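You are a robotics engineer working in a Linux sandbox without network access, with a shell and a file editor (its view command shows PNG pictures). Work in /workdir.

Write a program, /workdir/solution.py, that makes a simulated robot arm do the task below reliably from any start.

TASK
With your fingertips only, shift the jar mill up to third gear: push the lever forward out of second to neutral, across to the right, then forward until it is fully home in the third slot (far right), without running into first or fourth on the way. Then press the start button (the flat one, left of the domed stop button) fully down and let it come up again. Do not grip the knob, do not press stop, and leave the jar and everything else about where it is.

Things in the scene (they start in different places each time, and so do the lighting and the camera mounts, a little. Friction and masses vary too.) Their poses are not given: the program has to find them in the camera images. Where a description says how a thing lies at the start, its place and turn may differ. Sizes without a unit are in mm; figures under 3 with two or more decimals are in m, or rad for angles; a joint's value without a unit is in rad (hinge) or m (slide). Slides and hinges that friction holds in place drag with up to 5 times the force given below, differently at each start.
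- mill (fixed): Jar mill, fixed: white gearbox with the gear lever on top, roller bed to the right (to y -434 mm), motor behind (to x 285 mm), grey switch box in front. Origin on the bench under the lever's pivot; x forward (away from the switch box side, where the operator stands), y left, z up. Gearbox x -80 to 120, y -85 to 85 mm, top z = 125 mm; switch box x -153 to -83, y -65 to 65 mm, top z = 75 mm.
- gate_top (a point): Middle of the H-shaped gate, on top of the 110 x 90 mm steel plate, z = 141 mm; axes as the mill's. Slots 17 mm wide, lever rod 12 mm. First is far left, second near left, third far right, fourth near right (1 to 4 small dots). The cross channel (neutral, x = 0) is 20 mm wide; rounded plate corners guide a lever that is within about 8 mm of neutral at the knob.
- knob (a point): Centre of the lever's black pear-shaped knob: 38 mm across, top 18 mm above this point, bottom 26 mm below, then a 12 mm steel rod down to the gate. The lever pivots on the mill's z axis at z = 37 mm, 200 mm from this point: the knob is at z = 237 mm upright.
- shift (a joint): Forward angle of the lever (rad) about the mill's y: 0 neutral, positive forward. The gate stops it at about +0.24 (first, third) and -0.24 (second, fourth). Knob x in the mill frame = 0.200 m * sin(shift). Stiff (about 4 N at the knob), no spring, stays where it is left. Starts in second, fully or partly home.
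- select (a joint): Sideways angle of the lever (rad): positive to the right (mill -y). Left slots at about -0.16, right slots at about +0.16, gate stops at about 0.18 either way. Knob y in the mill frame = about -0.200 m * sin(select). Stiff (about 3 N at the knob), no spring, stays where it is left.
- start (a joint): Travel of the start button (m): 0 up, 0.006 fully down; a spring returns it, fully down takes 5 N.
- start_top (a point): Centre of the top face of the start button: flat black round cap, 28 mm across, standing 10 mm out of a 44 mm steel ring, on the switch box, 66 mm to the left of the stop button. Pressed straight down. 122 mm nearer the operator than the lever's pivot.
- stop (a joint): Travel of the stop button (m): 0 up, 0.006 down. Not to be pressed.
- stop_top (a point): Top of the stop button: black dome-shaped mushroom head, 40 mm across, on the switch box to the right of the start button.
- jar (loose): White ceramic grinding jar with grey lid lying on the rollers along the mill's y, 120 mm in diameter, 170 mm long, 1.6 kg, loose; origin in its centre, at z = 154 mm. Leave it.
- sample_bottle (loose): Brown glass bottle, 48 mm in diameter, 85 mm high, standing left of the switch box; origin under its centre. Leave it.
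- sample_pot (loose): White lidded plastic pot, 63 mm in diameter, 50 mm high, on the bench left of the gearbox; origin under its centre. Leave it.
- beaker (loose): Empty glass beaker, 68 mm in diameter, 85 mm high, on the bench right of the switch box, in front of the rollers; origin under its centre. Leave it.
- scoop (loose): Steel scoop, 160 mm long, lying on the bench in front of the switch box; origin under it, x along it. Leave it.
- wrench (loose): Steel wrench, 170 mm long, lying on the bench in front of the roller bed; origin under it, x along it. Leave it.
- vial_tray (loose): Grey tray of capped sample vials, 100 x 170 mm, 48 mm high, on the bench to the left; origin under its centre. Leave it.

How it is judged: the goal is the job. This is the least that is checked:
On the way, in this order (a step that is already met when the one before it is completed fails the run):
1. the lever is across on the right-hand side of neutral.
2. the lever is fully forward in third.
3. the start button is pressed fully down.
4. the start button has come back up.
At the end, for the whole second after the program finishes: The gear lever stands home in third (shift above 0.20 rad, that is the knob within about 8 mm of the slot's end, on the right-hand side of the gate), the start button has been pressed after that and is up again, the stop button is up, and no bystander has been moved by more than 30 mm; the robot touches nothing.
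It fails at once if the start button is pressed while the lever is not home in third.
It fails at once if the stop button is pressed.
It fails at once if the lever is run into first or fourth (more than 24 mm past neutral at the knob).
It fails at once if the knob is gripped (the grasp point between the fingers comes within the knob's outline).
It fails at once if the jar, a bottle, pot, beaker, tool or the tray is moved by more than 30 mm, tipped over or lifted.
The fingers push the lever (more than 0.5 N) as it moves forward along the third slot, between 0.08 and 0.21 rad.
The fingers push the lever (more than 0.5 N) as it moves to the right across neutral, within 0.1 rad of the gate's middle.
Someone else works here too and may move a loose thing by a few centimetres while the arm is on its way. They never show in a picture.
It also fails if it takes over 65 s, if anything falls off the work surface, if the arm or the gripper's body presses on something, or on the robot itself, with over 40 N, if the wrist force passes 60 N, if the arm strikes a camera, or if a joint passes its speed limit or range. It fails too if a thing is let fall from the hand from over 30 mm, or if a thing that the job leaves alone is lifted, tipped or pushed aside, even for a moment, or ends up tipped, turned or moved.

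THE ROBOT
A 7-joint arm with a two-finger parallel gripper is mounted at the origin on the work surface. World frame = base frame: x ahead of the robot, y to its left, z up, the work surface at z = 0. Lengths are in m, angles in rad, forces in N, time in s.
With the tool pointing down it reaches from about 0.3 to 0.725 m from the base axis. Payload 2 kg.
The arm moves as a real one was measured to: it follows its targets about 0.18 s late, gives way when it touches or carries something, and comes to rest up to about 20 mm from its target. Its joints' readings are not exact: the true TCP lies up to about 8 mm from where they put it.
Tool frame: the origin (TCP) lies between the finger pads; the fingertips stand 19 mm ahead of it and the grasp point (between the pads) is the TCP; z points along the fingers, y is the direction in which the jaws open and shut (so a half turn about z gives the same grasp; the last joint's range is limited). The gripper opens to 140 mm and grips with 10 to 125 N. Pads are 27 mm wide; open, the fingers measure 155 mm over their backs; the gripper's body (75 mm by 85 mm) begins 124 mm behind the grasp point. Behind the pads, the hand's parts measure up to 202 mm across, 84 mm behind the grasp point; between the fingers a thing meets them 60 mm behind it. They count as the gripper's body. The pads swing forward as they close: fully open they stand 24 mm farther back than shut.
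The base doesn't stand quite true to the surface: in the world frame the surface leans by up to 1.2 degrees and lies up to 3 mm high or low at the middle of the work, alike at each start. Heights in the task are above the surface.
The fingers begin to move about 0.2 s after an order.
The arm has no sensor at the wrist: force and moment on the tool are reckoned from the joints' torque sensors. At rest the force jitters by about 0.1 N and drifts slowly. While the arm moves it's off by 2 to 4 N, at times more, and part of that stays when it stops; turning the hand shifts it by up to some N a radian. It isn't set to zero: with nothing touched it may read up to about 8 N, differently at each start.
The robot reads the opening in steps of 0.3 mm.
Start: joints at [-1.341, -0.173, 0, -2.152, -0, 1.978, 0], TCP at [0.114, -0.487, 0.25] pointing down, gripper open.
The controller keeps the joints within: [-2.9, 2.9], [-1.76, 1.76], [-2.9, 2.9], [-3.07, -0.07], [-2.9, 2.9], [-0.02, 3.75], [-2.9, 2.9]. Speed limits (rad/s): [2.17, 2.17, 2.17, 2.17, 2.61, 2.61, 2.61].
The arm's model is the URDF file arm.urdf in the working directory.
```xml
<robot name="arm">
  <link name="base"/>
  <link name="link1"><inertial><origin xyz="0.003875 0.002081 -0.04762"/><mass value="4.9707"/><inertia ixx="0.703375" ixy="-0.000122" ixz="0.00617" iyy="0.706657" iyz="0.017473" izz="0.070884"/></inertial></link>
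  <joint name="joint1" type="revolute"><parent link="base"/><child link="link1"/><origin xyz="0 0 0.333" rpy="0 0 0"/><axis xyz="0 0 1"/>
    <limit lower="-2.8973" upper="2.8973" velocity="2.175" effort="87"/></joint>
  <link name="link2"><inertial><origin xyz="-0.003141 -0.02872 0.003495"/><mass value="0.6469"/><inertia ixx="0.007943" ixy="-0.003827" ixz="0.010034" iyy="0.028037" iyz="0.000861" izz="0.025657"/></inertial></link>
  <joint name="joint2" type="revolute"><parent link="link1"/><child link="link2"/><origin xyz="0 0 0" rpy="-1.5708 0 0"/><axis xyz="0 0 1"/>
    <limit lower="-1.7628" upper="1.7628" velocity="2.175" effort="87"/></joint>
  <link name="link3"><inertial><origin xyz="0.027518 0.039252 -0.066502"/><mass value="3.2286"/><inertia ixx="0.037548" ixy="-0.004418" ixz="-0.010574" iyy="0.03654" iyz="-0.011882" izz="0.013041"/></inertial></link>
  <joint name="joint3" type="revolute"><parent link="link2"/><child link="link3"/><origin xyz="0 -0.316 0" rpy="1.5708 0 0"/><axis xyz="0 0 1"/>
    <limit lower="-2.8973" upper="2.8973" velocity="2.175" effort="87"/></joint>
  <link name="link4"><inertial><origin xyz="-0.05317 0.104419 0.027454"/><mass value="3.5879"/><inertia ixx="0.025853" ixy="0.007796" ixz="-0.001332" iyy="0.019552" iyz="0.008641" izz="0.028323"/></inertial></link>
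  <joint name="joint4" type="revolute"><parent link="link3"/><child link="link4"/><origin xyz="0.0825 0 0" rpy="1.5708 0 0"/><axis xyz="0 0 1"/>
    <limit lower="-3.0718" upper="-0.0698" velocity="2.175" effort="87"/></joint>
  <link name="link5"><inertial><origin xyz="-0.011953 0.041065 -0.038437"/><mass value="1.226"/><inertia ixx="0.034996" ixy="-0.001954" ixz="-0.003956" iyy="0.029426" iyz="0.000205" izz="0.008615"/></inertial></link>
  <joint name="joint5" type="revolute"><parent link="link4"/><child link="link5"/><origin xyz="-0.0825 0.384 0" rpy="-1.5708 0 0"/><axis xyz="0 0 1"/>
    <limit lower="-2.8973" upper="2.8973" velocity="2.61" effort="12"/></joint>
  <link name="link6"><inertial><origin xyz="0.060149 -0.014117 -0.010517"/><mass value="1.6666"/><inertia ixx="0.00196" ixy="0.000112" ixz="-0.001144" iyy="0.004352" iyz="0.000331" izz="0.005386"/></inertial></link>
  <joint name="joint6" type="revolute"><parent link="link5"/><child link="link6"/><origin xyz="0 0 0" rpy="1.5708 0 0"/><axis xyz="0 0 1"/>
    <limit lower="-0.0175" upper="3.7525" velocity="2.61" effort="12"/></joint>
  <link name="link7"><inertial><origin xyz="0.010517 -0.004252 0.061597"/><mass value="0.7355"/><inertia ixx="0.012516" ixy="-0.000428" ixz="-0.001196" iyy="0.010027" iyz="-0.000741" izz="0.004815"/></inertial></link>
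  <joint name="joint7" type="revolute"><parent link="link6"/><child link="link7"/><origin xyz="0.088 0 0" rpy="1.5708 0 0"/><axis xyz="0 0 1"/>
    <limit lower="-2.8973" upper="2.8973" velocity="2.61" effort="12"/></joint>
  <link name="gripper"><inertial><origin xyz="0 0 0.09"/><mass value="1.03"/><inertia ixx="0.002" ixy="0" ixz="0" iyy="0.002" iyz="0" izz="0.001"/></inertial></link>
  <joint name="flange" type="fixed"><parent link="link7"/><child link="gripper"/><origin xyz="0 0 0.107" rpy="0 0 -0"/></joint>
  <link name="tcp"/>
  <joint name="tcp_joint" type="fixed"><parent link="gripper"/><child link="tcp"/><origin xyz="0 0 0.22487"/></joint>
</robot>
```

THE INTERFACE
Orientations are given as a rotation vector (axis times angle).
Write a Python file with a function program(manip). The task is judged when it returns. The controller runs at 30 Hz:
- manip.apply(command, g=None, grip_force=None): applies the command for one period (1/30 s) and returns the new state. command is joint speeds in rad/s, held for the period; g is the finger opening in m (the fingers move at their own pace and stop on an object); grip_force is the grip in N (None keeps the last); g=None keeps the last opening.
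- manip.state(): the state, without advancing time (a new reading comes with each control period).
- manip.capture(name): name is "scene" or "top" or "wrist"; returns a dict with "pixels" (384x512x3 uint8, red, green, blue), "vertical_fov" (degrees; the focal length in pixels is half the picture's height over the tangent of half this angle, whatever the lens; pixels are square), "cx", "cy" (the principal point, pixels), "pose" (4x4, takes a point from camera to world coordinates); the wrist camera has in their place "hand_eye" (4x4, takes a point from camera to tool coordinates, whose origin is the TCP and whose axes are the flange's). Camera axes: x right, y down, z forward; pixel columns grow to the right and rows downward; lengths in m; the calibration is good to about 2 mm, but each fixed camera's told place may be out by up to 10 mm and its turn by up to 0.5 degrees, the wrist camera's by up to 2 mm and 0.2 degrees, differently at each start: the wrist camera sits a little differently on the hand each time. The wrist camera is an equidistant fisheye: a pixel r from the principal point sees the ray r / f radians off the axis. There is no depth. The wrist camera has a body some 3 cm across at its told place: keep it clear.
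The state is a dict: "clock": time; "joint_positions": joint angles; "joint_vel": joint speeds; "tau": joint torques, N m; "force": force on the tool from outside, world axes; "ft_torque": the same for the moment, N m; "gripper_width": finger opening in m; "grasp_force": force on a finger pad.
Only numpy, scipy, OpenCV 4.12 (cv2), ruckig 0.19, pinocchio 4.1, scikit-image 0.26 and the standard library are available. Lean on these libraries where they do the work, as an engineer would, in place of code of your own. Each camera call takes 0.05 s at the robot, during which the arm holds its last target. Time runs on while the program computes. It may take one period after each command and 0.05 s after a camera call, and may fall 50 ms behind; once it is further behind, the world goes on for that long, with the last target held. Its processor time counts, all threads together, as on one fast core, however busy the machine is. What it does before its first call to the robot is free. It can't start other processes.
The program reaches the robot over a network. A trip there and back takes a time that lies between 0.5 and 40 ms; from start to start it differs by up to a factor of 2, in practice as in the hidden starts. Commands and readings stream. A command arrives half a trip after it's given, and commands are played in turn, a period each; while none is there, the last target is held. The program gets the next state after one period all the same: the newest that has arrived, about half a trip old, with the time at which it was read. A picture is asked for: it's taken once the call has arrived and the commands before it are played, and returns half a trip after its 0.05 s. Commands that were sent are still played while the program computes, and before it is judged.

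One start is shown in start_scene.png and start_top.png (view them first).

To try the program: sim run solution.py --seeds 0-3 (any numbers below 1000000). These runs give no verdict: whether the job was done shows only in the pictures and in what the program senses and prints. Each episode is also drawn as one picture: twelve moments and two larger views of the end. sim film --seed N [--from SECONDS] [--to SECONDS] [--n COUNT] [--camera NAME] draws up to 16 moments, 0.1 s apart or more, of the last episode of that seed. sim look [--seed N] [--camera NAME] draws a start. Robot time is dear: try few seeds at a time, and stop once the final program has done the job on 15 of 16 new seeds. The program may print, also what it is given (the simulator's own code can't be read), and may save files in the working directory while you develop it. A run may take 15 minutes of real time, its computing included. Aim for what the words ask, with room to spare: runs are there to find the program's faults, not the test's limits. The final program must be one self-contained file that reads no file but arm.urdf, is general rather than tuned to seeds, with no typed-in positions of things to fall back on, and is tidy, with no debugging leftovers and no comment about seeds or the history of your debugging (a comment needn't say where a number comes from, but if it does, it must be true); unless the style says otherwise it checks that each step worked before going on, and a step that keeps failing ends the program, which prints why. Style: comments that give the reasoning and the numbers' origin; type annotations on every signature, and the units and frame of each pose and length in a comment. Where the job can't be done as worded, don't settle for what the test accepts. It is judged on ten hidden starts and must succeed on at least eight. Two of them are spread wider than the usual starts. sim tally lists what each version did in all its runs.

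View /workdir/start_scene.png

View /workdir/start_top.png

```bash
cd /workdir; ls -la; sim --help; sim run --help; sim look --help; sim film --help; nproc; python3 -c "import cv2,pinocchio;print(cv2.__version__)"; python3 -c "import matplotlib"
```

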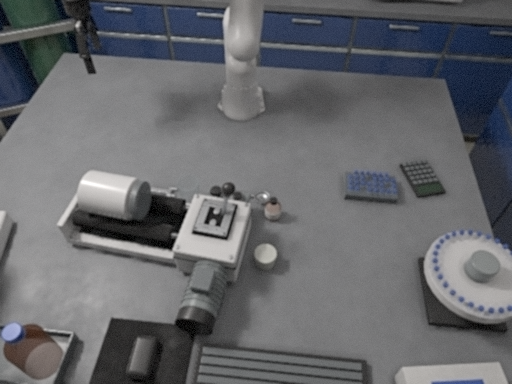

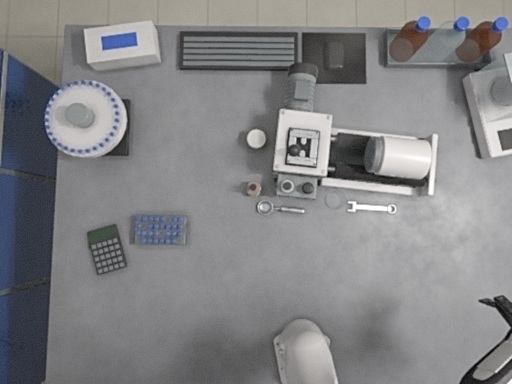

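```text
total 544
drwxr-xr-x  3 agent agent   4096 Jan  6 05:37 .
drwxr-xr-x 23 root  root    4096 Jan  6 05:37 ..
-rw-r--r--  1 agent agent   3564 Jan  1  1970 arm.urdf
drwxr-xr-x  2 agent agent   4096 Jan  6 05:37 pics
-rw-r--r--  1 agent agent 274810 Jan  1  1970 start_scene.png
-rw-r--r--  1 agent agent 261725 Jan  1  1970 start_top.png
usage: sim [-h] {run,look,film,tally} ...

positional arguments:
  {run,look,film,tally}

options:
  -h, --help            show this help message and exit
usage: sim run [-h] [--seeds SEEDS] [--film] program

positional arguments:
  program

options:
  -h, --help     show this help message and exit
  --seeds SEEDS
  --film
usage: sim look [-h] [--seed SEED] [--camera CAMERA]

options:
  -h, --help       show this help message and exit
  --seed SEED
  --camera CAMERA
usage: sim film [-h] [--seed SEED] [--from START] [--to STOP] [--n N]
                [--camera CAMERA]

options:
  -h, --help       show this help message and exit
  --seed SEED
  --from START
  --to STOP
  --n N
  --camera CAMERA
4
4.12.0
Traceback (most recent call last):
  File "<string>", line 1, in <module>
    import matplotlib
ModuleNotFoundError: No module named 'matplotlib'
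```

```bash
cd /workdir; mkdir -p dev data; cat > dev/grab.py <<'E'
import numpy as np, pickle, time, os
def program(manip):
    d={n:manip.capture(n) for n in ("scene","top","wrist")}
    s=manip.state(); d['state']=s
    np.set_printoptions(precision=4,suppress=True)
    for n in ("scene","top","wrist"):
        print(n,{k:v for k,v in d[n].items() if k!='pixels'})
    print(s)
    tag="%.5f"%d['top']['pose'][0][3]
    pickle.dump(d,open(f"data/g_{tag}.pkl","wb")); print(tag, os.getcwd())
E
sim run dev/grab.py --seeds 0-5; ls data pics
```

```text
seed 0: ran (1.47 s)
  peaks (forces smoothed over 0.04 s; joint_speed as a share of its limit): {'wrist_N': 0.07, 'joint_speed': 0.0}
  printed:
    scene {'vertical_fov': 49.04166931280377, 'cx': 258.59641369919547, 'cy': 183.61775730736, 'pose': array([[-0.0809,  0.7595, -0.6454,  1.3001],
           [ 0.9967,  0.0606, -0.0537,  0.2131],
           [-0.0017, -0.6476, -0.762 ,  1.0967],
           [ 0.    ,  0.    ,  0.    ,  1.    ]])}
    top {'vertical_fov': 54.68244338882159, 'cx': 260.4960681618983, 'cy': 186.5929205565009, 'pose': array([[-0.0101, -0.9949,  0.1007,  0.3999],
           [-0.9999,  0.0088, -0.0137,  0.1443],
           [ 0.0128, -0.1008, -0.9948,  1.2864],
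           [ 0.    ,  0.    ,  0.    ,  1.    ]])}
    wrist {'vertical_fov': 58.21263722049774, 'cx': 255.8028737789878, 'cy': 191.35753917095718, 'hand_eye': array([[-0.0009,  0.9729,  0.231 , -0.0773],
           [-1.    , -0.001 ,  0.0003, -0.023 ],
           [ 0.0005, -0.231 ,  0.9729, -0.2045],
           [ 0.    ,  0.    ,  0.    ,  1.    ]])}
    {'clock': 0.175, 'joint_positions': array([-1.341 , -0.1733, -0.    , -2.1543,  0.    ,  1.9782,  0.    ]), 'joint_vel': array([-0.0001,  0.0009,  0.0001,  0.0002, -0.0002, -0.0005,  0.0006]), 'tau': array([ -1.0374, -27.5742,  -1.1272,  25.9335,   0.2639,   3.2045,
             0.2265]), 'force': array([ 1.9842,  1.749 , -2.7994]), 'ft_torque': array([ 0.2948, -0.2015,  0.0845]), 'grasp_force': 0.0, 'gripper_width': 0.14007}
    0.39992 /workdir
seed 1: ran (1.47 s)
  peaks (forces smoothed over 0.04 s; joint_speed as a share of its limit): {'wrist_N': 0.07, 'joint_speed': 0.0}
  printed:
    scene {'vertical_fov': 49.04166931280377, 'cx': 258.59641369919547, 'cy': 183.61775730736, 'pose': array([[-0.0464,  0.753 , -0.6564,  1.3044],
           [ 0.9989,  0.0337, -0.032 ,  0.1924],
           [-0.002 , -0.6572, -0.7537,  1.0547],
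           [ 0.    ,  0.    ,  0.    ,  1.    ]])}
    top {'vertical_fov': 54.68244338882159, 'cx': 260.4960681618983, 'cy': 186.5929205565009, 'pose': array([[-0.0199, -0.9937,  0.1104,  0.3776],
           [-0.9998,  0.0192, -0.0076,  0.1566],
           [ 0.0054, -0.1105, -0.9939,  1.3043],
           [ 0.    ,  0.    ,  0.    ,  1.    ]])}
    wrist {'vertical_fov': 58.21263722049774, 'cx': 255.8028737789878, 'cy': 191.35753917095718, 'hand_eye': array([[-0.0009,  0.9729,  0.231 , -0.0773],
           [-1.    , -0.001 ,  0.0003, -0.023 ],
           [ 0.0005, -0.231 ,  0.9729, -0.2045],
           [ 0.    ,  0.    ,  0.    ,  1.    ]])}
    {'clock': 0.1667, 'joint_positions': array([-1.341 , -0.1733, -0.    , -2.1543, -0.    ,  1.9782, -0.    ]), 'joint_vel': array([-0.0004,  0.0007, -0.0007, -0.    ,  0.    , -0.0002,  0.0001]), 'tau': array([  0.7563, -26.9186,   0.6391,  23.8907,   0.8779,   2.2947,
             0.1013]), 'force': array([-0.3469, -3.0301, -0.8344]), 'ft_torque': array([-0.0258, -0.0015, -0.015 ]), 'grasp_force': 0.0, 'gripper_width': 0.14007}
    0.37758 /workdir
seed 2: ran (1.47 s)
  peaks (forces smoothed over 0.04 s; joint_speed as a share of its limit): {'wrist_N': 0.07, 'joint_speed': 0.0}
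  printed:
    scene {'vertical_fov': 49.04166931280377, 'cx': 258.59641369919547, 'cy': 183.61775730736, 'pose': array([[-0.0834,  0.7573, -0.6477,  1.318 ],
           [ 0.9963,  0.0495, -0.0704,  0.2223],
           [-0.0212, -0.6512, -0.7586,  1.0783],
           [ 0.    ,  0.    ,  0.    ,  1.    ]])}
    top {'vertical_fov': 54.68244338882159, 'cx': 260.4960681618983, 'cy': 186.5929205565009, 'pose': array([[ 0.0141, -0.9941,  0.1075,  0.3926],
           [-0.9992, -0.0179, -0.0346,  0.1717],
           [ 0.0363, -0.1069, -0.9936,  1.3138],
           [ 0.    ,  0.    ,  0.    ,  1.    ]])}
    wrist {'vertical_fov': 58.21263722049774, 'cx': 255.8028737789878, 'cy': 191.35753917095718, 'hand_eye': array([[-0.0009,  0.9729,  0.231 , -0.0773],
           [-1.    , -0.001 ,  0.0003, -0.023 ],
           [ 0.0005, -0.231 ,  0.9729, -0.2045],
           [ 0.    ,  0.    ,  0.    ,  1.    ]])}
    {'clock': 0.1667, 'joint_positions': array([-1.341 , -0.1733, -0.    , -2.1543,  0.    ,  1.9782, -0.    ]), 'joint_vel': array([-0.0001, -0.0001,  0.0003,  0.0006,  0.0006,  0.0003,  0.0003]), 'tau': array([  0.2973, -27.4677,   0.2551,  25.4546,   0.5633,   2.8141,
             0.099 ]), 'force': array([-0.1539,  0.0053, -2.8732]), 'ft_torque': array([ 0.0301, -0.2171, -0.0001]), 'grasp_force': 0.0, 'gripper_width': 0.14007}
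    0.39258 /workdir
seed 3: ran (1.47 s)
  peaks (forces smoothed over 0.04 s; joint_speed as a share of its limit): {'wrist_N': 0.07, 'joint_speed': 0.0}
  printed:
    scene {'vertical_fov': 49.04166931280377, 'cx': 258.59641369919547, 'cy': 183.61775730736, 'pose': array([[-0.0771,  0.7592, -0.6463,  1.3186],
           [ 0.9969,  0.0475, -0.0631,  0.2078],
           [-0.0172, -0.6492, -0.7604,  1.08  ],
           [ 0.    ,  0.    ,  0.    ,  1.    ]])}
    top {'vertical_fov': 54.68244338882159, 'cx': 260.4960681618983, 'cy': 186.5929205565009, 'pose': array([[ 0.0235, -0.9969,  0.0755,  0.4051],
           [-0.9997, -0.0238, -0.0031,  0.1552],
           [ 0.0049, -0.0754, -0.9971,  1.3139],
           [ 0.    ,  0.    ,  0.    ,  1.    ]])}
    wrist {'vertical_fov': 58.21263722049774, 'cx': 255.8028737789878, 'cy': 191.35753917095718, 'hand_eye': array([[-0.0009,  0.9729,  0.231 , -0.0773],
           [-1.    , -0.001 ,  0.0003, -0.023 ],
           [ 0.0005, -0.231 ,  0.9729, -0.2045],
           [ 0.    ,  0.    ,  0.    ,  1.    ]])}
    {'clock': 0.1667, 'joint_positions': array([-1.341 , -0.1733,  0.    , -2.1543, -0.    ,  1.9782,  0.    ]), 'joint_vel': array([-0.0003,  0.0001, -0.0002,  0.0003,  0.0002,  0.0003, -0.0002]), 'tau': array([ -0.4697, -24.9391,  -0.6579,  23.3511,   0.5929,   2.4881,
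             0.0733]), 'force': array([1.1568, 0.94  , 1.8981]), 'ft_torque': array([-0.0236, -0.0771,  0.0456]), 'grasp_force': 0.0, 'gripper_width': 0.14007}
    0.40515 /workdir
seed 4: ran (1.47 s)
  peaks (forces smoothed over 0.04 s; joint_speed as a share of its limit): {'wrist_N': 0.07, 'joint_speed': 0.0}
  printed:
    scene {'vertical_fov': 49.04166931280377, 'cx': 258.59641369919547, 'cy': 183.61775730736, 'pose': array([[-0.0691,  0.7432, -0.6654,  1.3157],
           [ 0.9975,  0.0404, -0.0585,  0.2317],
           [-0.0166, -0.6678, -0.7442,  1.0829],
           [ 0.    ,  0.    ,  0.    ,  1.    ]])}
    top {'vertical_fov': 54.68244338882159, 'cx': 260.4960681618983, 'cy': 186.5929205565009, 'pose': array([[ 0.0093, -0.9936,  0.1129,  0.3795],
           [-0.9999, -0.0088,  0.0051,  0.1429],
           [-0.0041, -0.113 , -0.9936,  1.306 ],
           [ 0.    ,  0.    ,  0.    ,  1.    ]])}
    wrist {'vertical_fov': 58.21263722049774, 'cx': 255.8028737789878, 'cy': 191.35753917095718, 'hand_eye': array([[-0.0009,  0.9729,  0.231 , -0.0773],
           [-1.    , -0.001 ,  0.0003, -0.023 ],
           [ 0.0005, -0.231 ,  0.9729, -0.2045],
           [ 0.    ,  0.    ,  0.    ,  1.    ]])}
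    {'clock': 0.1667, 'joint_positions': array([-1.341 , -0.1733, -0.    , -2.1543, -0.    ,  1.9782,  0.    ]), 'joint_vel': array([-0.0005,  0.0001, -0.0004,  0.0002,  0.0001,  0.0002,  0.0001]), 'tau': array([  2.2522, -26.4178,   1.9565,  24.3996,   1.5979,   2.584 ,
             0.2413]), 'force': array([-4.1799, -1.2244, -0.8763]), 'ft_torque': array([-0.2273,  0.599 ,  0.2209]), 'grasp_force': 0.0, 'gripper_width': 0.14007}
    0.37947 /workdir
seed 5: ran (1.47 s)
  peaks (forces smoothed over 0.04 s; joint_speed as a share of its limit): {'wrist_N': 0.07, 'joint_speed': 0.0}
  printed:
    scene {'vertical_fov': 49.04166931280377, 'cx': 258.59641369919547, 'cy': 183.61775730736, 'pose': array([[-0.0926,  0.7562, -0.6478,  1.3083],
           [ 0.9957,  0.0715, -0.0589,  0.2033],
           [ 0.0018, -0.6505, -0.7595,  1.081 ],
           [ 0.    ,  0.    ,  0.    ,  1.    ]])}
    top {'vertical_fov': 54.68244338882159, 'cx': 260.4960681618983, 'cy': 186.5929205565009, 'pose': array([[-0.0187, -0.9951,  0.0968,  0.3895],
           [-0.9994,  0.0159, -0.03  ,  0.167 ],
           [ 0.0284, -0.0974, -0.9948,  1.2946],
           [ 0.    ,  0.    ,  0.    ,  1.    ]])}
    wrist {'vertical_fov': 58.21263722049774, 'cx': 255.8028737789878, 'cy': 191.35753917095718, 'hand_eye': array([[-0.0009,  0.9729,  0.231 , -0.0773],
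           [-1.    , -0.001 ,  0.0003, -0.023 ],
           [ 0.0005, -0.231 ,  0.9729, -0.2045],
           [ 0.    ,  0.    ,  0.    ,  1.    ]])}
    {'clock': 0.175, 'joint_positions': array([-1.341 , -0.1733, -0.    , -2.1543, -0.    ,  1.9782, -0.    ]), 'joint_vel': array([-0.0001,  0.0008, -0.    ,  0.0008,  0.0001, -0.0005, -0.0002]), 'tau': array([  0.8583, -26.0649,   0.6085,  23.5584,   0.9667,   1.8885,
            -0.0867]), 'force': array([-0.4395, -1.7849, -0.7045]), 'ft_torque': array([-0.642 ,  0.2264, -0.1669]), 'grasp_force': 0.0, 'gripper_width': 0.14007}
    0.38955 /workdir
6 run
data:
g_0.37758.pkl
g_0.37947.pkl
g_0.38955.pkl
g_0.39258.pkl
g_0.39992.pkl
g_0.40515.pkl

pics:
```

```bash
cd /workdir; cat > dev/v1.py <<'E'
import pickle,glob,cv2,numpy as np
fs=sorted(glob.glob('data/g_*.pkl'))
D=[pickle.load(open(f,'rb')) for f in fs]
for n in ('top','scene'):
    im=np.vstack([np.hstack([d[n]['pixels'] for d in D[i:i+3]]) for i in (0,3)])
    cv2.imwrite(f'pics/all_{n}.png',im[...,::-1])
cv2.imwrite('pics/w.png',D[0]['wrist']['pixels'][...,::-1])
E
python3 dev/v1.py
```

View /workdir/pics/all_top.png

View /workdir/pics/all_scene.png

View /workdir/pics/w.png

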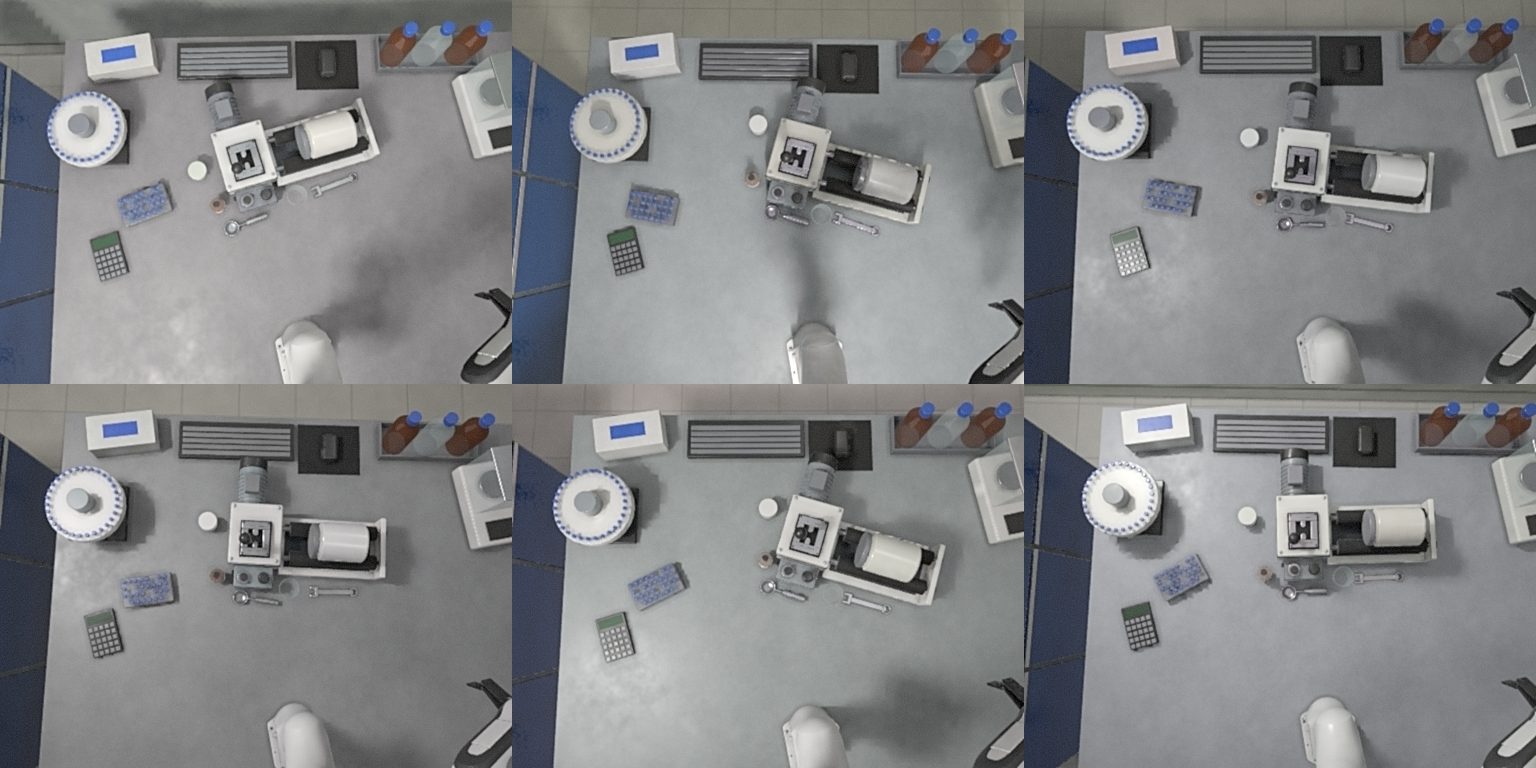

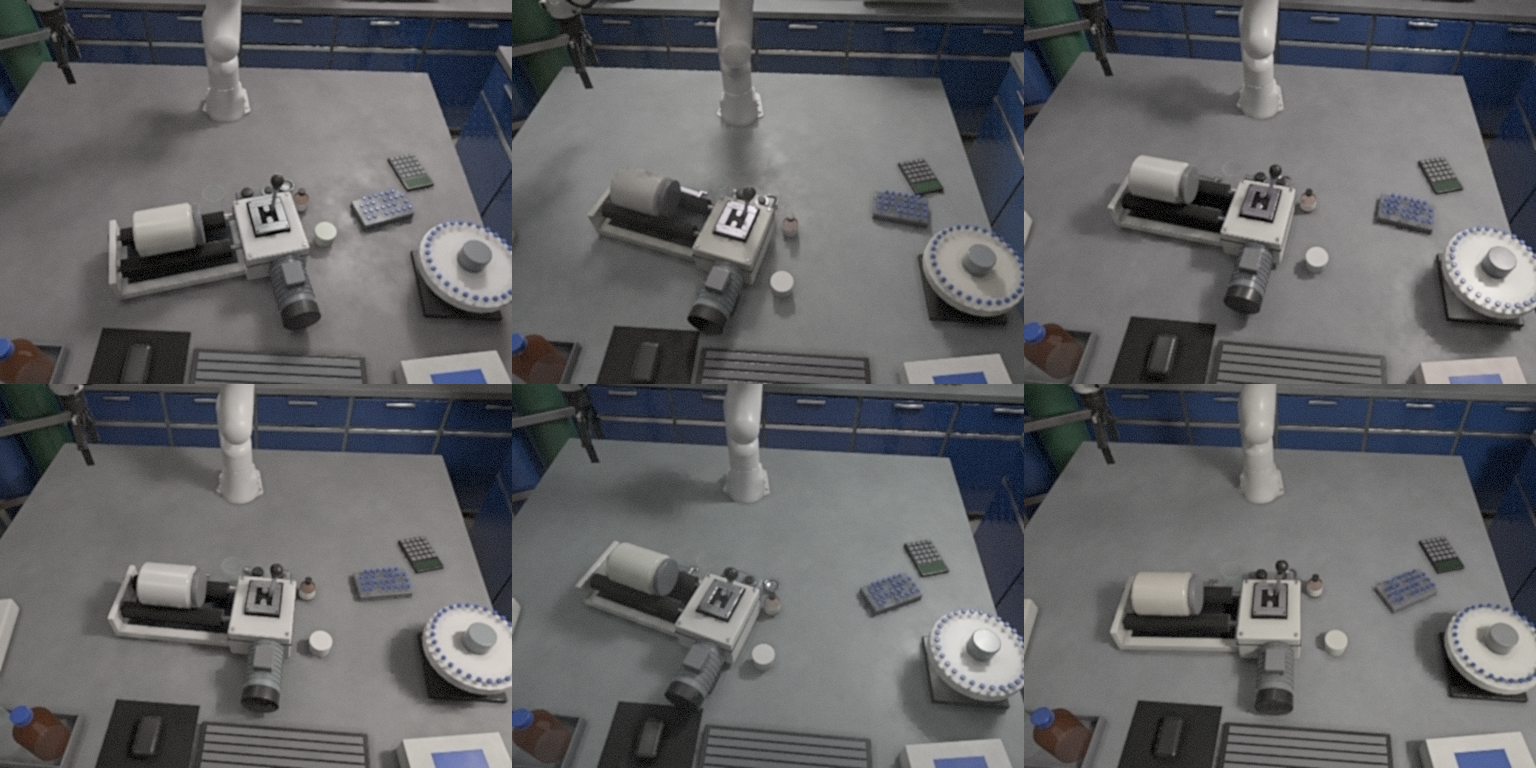

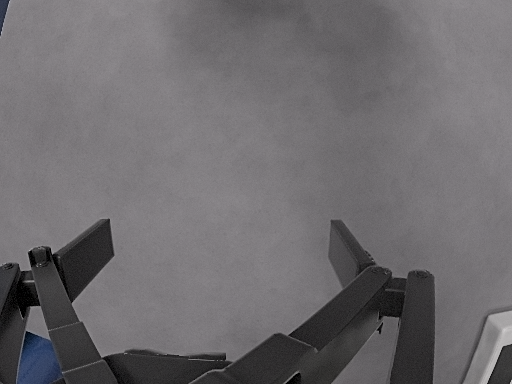

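```bash
cd /workdir; cat > dev/coarse.py <<'E'
import pickle,glob,cv2,numpy as np,time
def project(shot,P):
    T=shot['pose']; p=(P-T[:3,3])@T[:3,:3]
    f=192/np.tan(np.radians(shot['vertical_fov'])/2)
    return np.stack([f*p[...,0]/p[...,2]+shot['cx'],f*p[...,1]/p[...,2]+shot['cy']],-1)
def rect(shot,c,yaw,z,res,n):
    u=(np.arange(n)-n/2)*res
    X,Y=np.meshgrid(-u,-u,indexing='ij')
    P=np.stack([c[0]+np.cos(yaw)*X-np.sin(yaw)*Y,c[1]+np.sin(yaw)*X+np.cos(yaw)*Y,X*0+z],-1)
    m=project(shot,P).astype(np.float32)
    return cv2.remap(shot['pixels'],m,None,cv2.INTER_CUBIC)
def coarse(shot):
    res=0.004
    xs=np.arange(0.15,1.0,res); ys=np.arange(-0.55,0.65,res)
    X,Y=np.meshgrid(xs,ys,indexing='ij')
    g=cv2.cvtColor(shot['pixels'],cv2.COLOR_RGB2GRAY).astype(np.float32)
    plan=cv2.remap(g,project(shot,np.stack([X,Y,X*0+0.13],-1)).astype(np.float32),None,cv2.INTER_LINEAR,borderMode=cv2.BORDER_REPLICATE)
    h=44; u=np.arange(-h,h+1)*res; U,V=np.meshgrid(u,u,indexing='ij')
    out=[]
    for yaw in np.radians(np.arange(-60,61,3)):
        x=np.cos(yaw)*U+np.sin(yaw)*V; y=-np.sin(yaw)*U+np.cos(yaw)*V
        box=lambda a,b,c,d:(x>a)&(x<b)&(y>c)&(y<d)
        t=np.full(x.shape,np.nan,np.float32)
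        t[box(-.105,.14,-.105,.105)]=0.45
        t[box(-.035,.055,-.16,-.10)]=0.1
        t[box(-.08,.12,-.085,.085)]=1
        t[box(-.055,.055,-.045,.045)]=.45
        t[box(-.03,.03,-.025,.025)]=.15
        t=np.nan_to_num(t-np.nanmean(t))
        r=cv2.matchTemplate(plan,t,cv2.TM_CCOEFF_NORMED)
        i,j=np.unravel_index(r.argmax(),r.shape)
        s=r[i,j]; r[max(0,i-15):i+15,max(0,j-15):j+15]=0
        out.append((s,xs[i+h],ys[j+h],yaw,r.max()))
    return max(out),max(o[4] for o in out)
if __name__=='__main__':
    ims=[]
    for f in sorted(glob.glob('data/g_*.pkl')):
        d=pickle.load(open(f,'rb')); t=time.process_time(); b,s2=coarse(d['top']); print(np.round(b,3),s2,time.process_time()-t)
        ims.append(rect(d['top'],b[1:3],b[3],0.13,0.001,400))
    cv2.imwrite('pics/r.png',np.vstack([np.hstack(ims[:3]),np.hstack(ims[3:])])[...,::-1])
E
python3 dev/coarse.py
```

View /workdir/pics/r.png

```text
[0.656 0.59  0.198 0.262 0.272] 0.32836145 0.12291229800000003
[ 0.552  0.606  0.074 -0.262  0.275] 0.28759846 0.044696245999999995
[ 0.657  0.566  0.082 -0.157  0.364] 0.36456972 0.048608768999999996
[ 0.629  0.622  0.15  -0.052  0.335] 0.33805725 0.04527588699999996
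[ 0.647  0.626  0.018 -0.314  0.311] 0.33467215 0.04573243799999993
[0.611 0.626 0.098 0.052 0.361] 0.37312508 0.05119445899999997
```

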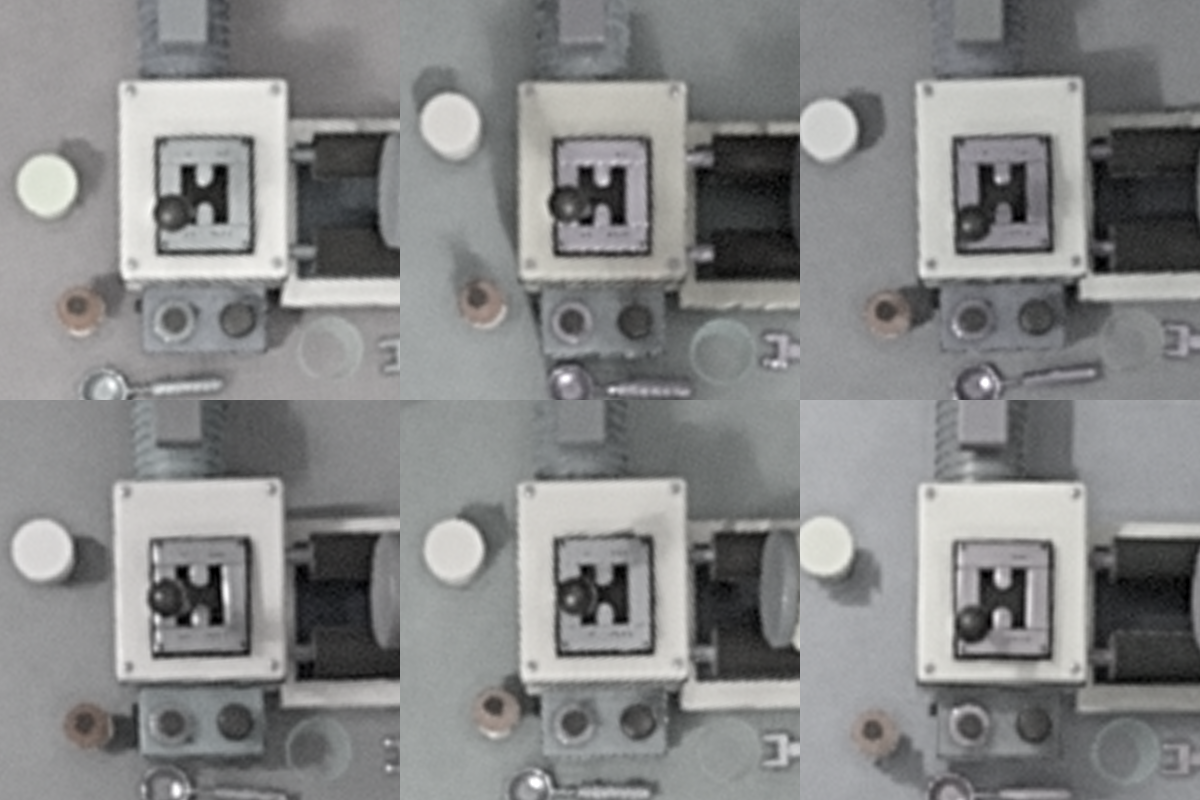

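```bash
cd /workdir; (sed -n '1,/^if __name__/p' dev/coarse.py | head -n -1; cat <<'E'
import pinocchio as pin
M=pin.buildModelFromUrdf('arm.urdf'); MD=M.createData(); F=M.getFrameId('tcp')
def fk(q):
    pin.framesForwardKinematics(M,MD,q); return MD.oMf[F].homogeneous.copy()
def ik(T,q):
    q=q.copy()
    for _ in range(100):
        C=fk(q); e=np.r_[T[:3,3]-C[:3,3],pin.log3(T[:3,:3]@C[:3,:3].T)]
        if np.abs(e).max()<1e-6: break
        J=pin.computeFrameJacobian(M,MD,q,F,pin.LOCAL_WORLD_ALIGNED); J[:,2]=0
        d=J.T@np.linalg.solve(J@J.T+1e-5*np.eye(6),e); q+=d*min(1,0.3/np.abs(d).max())
    return q
def program(manip):
    top=manip.capture('top'); b,_=coarse(top); print(b)
    W=np.eye(4); W[:3,:3]=pin.exp3(np.array([0,0,b[3]])); W[:2,3]=b[1:3]
    def pose(p):
        T=np.eye(4); T[:3,:3]=[[0,1,0],[1,0,0],[0,0,-1]]; T[:3,3]=p; return W@T
    qc=manip.state()['joint_positions'].copy(); log=[]; shots=[]
    def step(q):
        nonlocal qc
        s=manip.apply((q-qc)*30,g=0.0,grip_force=40); qc=q.copy(); log.append((qc,s)); return s
    def go(p,T,wait=1.0):
        q0=qc.copy(); q1=ik(pose(p),np.array([0.1,0.3,0,-1.6,0,1.9,-1.4]))
        n=int(T*30)
        for i in range(1,n+1):
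            u=i/n; step(q0+(q1-q0)*(10*u**3-15*u**4+6*u**5))
        for i in range(int(wait*30)): s=step(q1)
        print(p,'err mm',np.round((fk(s['joint_positions'])-fk(q1))[:3,3]*1e3,1),'dq mrad',np.round((s['joint_positions']-q1)*1e3,1),np.round(s['force'],1))
        shots.append(dict(wrist=manip.capture('wrist'),scene=manip.capture('scene'),q=manip.state()['joint_positions'],p=p))
    go((-0.02,0.07,0.33),3)
    go((-0.10,0.07,0.30),1.2)
    go((-0.10,0.032,0.245),1.2)
    go((-0.125,0.033,0.245),2)
    go((-0.10,0.085,0.30),1.2)
    go((0,0.085,0.30),4)
    go((0,0.085,0.245),1.2)
    pickle.dump(dict(top=top,W=W,log=log,shots=shots),open("data/s_%.5f.pkl"%top['pose'][0][3],'wb'))
E
) > dev/survey.py; sim run dev/survey.py --seeds 0-1; ls pics data
cat > dev/v2.py <<'E'
import pickle,glob,cv2,numpy as np
D=[pickle.load(open(f,'rb')) for f in sorted(glob.glob('data/s_*.pkl'))]
im=np.vstack([np.hstack([d['shots'][i]['wrist']['pixels'] for i in (0,2,6)]) for d in D])
cv2.imwrite('pics/w.png',im[...,::-1])
cv2.imwrite('pics/w2.png',cv2.resize(D[0]['shots'][1]['wrist']['pixels'][...,::-1],None,fx=3,fy=3,interpolation=cv2.INTER_CUBIC))
E
python3 dev/v2.py
```

View /workdir/pics/w.png

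View /workdir/pics/w2.png

```text
seed 0: ran (23.0 s)
  peaks (forces smoothed over 0.04 s; joint_speed as a share of its limit): {'wrist_N': 1.09, 'joint_speed': 0.43}
  printed:
    (np.float32(0.6469831), np.float64(0.6260000000000004), np.float64(0.01800000000000046), np.float64(-0.3141592653589793), np.float32(0.3110969))
    (-0.02, 0.07, 0.33) err mm [ 0.5  2.1 -4.1] dq mrad [ -8.3 -13.6  11.6 -32.2   0.   30.5  17.8] [-1.1 -5.8 -4.4]
    (-0.1, 0.07, 0.3) err mm [ 1.3 -0.3 -3. ] dq mrad [-12.6  25.   11.7  27.3   0.  -22.3 -10.9] [-1.1 -5.2 -3.4]
    (-0.1, 0.032, 0.245) err mm [ 1.1  3.  -3.4] dq mrad [  2.1  26.2   3.   27.2   0.  -21.7  19.1] [ 0.2 -3.3 -3.6]
    (-0.125, 0.033, 0.245) err mm [ 1.7 -2.2 -3.3] dq mrad [ -7.6  26.4   3.1  26.4   0.  -21.6  -3.8] [-0.5 -5.1 -2.4]
    (-0.1, 0.085, 0.3) err mm [ 1.5 -1.9 -4.4] dq mrad [ -6.9 -10.3   3.1 -27.    0.   30.3 -12.6] [-3.9 -6.1 -3.6]
    (0, 0.085, 0.3) err mm [ 0.   3.5 -3.8] dq mrad [  2.3 -13.9   3.  -32.6   0.   30.7  19.1] [-4.1 -5.4 -4.7]
    (0, 0.085, 0.245) err mm [-2.4  3.2 -1.6] dq mrad [  2.3  11.5   3.   16.1   0.  -19.9  19.1] [-0.6 -5.1 -2.8]
seed 1: ran (22.97 s)
  peaks (forces smoothed over 0.04 s; joint_speed as a share of its limit): {'wrist_N': 1.35, 'joint_speed': 0.51}
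  printed:
    (np.float32(0.6566141), np.float64(0.5900000000000004), np.float64(0.19800000000000062), np.float64(0.2617993877991494), np.float32(0.27138177))
    (-0.02, 0.07, 0.33) err mm [-0.1  1.8 -4.3] dq mrad [-10.9 -12.8  13.7 -30.7   0.   30.   17.6] [-3.6  2.3 -0.6]
    (-0.1, 0.07, 0.3) err mm [ 1.2 -0.9 -2.7] dq mrad [-16.2  24.   13.7  25.1   0.  -22.4  -9.1] [-3.2  2.6  1.2]
    (-0.1, 0.032, 0.245) err mm [-0.9  2.2 -3.1] dq mrad [  2.3  21.6   2.4  21.4   0.  -20.6  18.7] [-2.3  2.5  1.7]
    (-0.125, 0.033, 0.245) err mm [ 1.6 -1.6 -3.1] dq mrad [ -6.4  26.2   2.3  25.3   0.  -21.8  10.1] [-0.3  2.6 -0.3]
    (-0.1, 0.085, 0.3) err mm [ 2.  -1.7 -4.6] dq mrad [ -7.   -9.8   2.3 -25.9   0.   29.7 -13.1] [-3.3  1.5 -0.2]
    (0, 0.085, 0.3) err mm [-0.9  2.9 -4. ] dq mrad [  2.4 -12.9   2.3 -30.9   0.   30.2  18.8] [-5.   2.5  0. ]
    (0, 0.085, 0.245) err mm [-3.3  1.6 -1.3] dq mrad [  2.3  10.1   2.3  14.3   0.  -20.2  18.7] [-2.4  0.3  1. ]
seed 0 drawn, picture: /workdir/pics/film_8_0.png
seed 1 drawn, picture: /workdir/pics/film_8_1.png
2 run
data:
g_0.37758.pkl
g_0.37947.pkl
g_0.38955.pkl
g_0.39258.pkl
g_0.39992.pkl
g_0.40515.pkl
s_0.37758.pkl
s_0.39992.pkl

pics:
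all_scene.png
all_top.png
film_8_0.png
film_8_1.png
r.png
w.png
```

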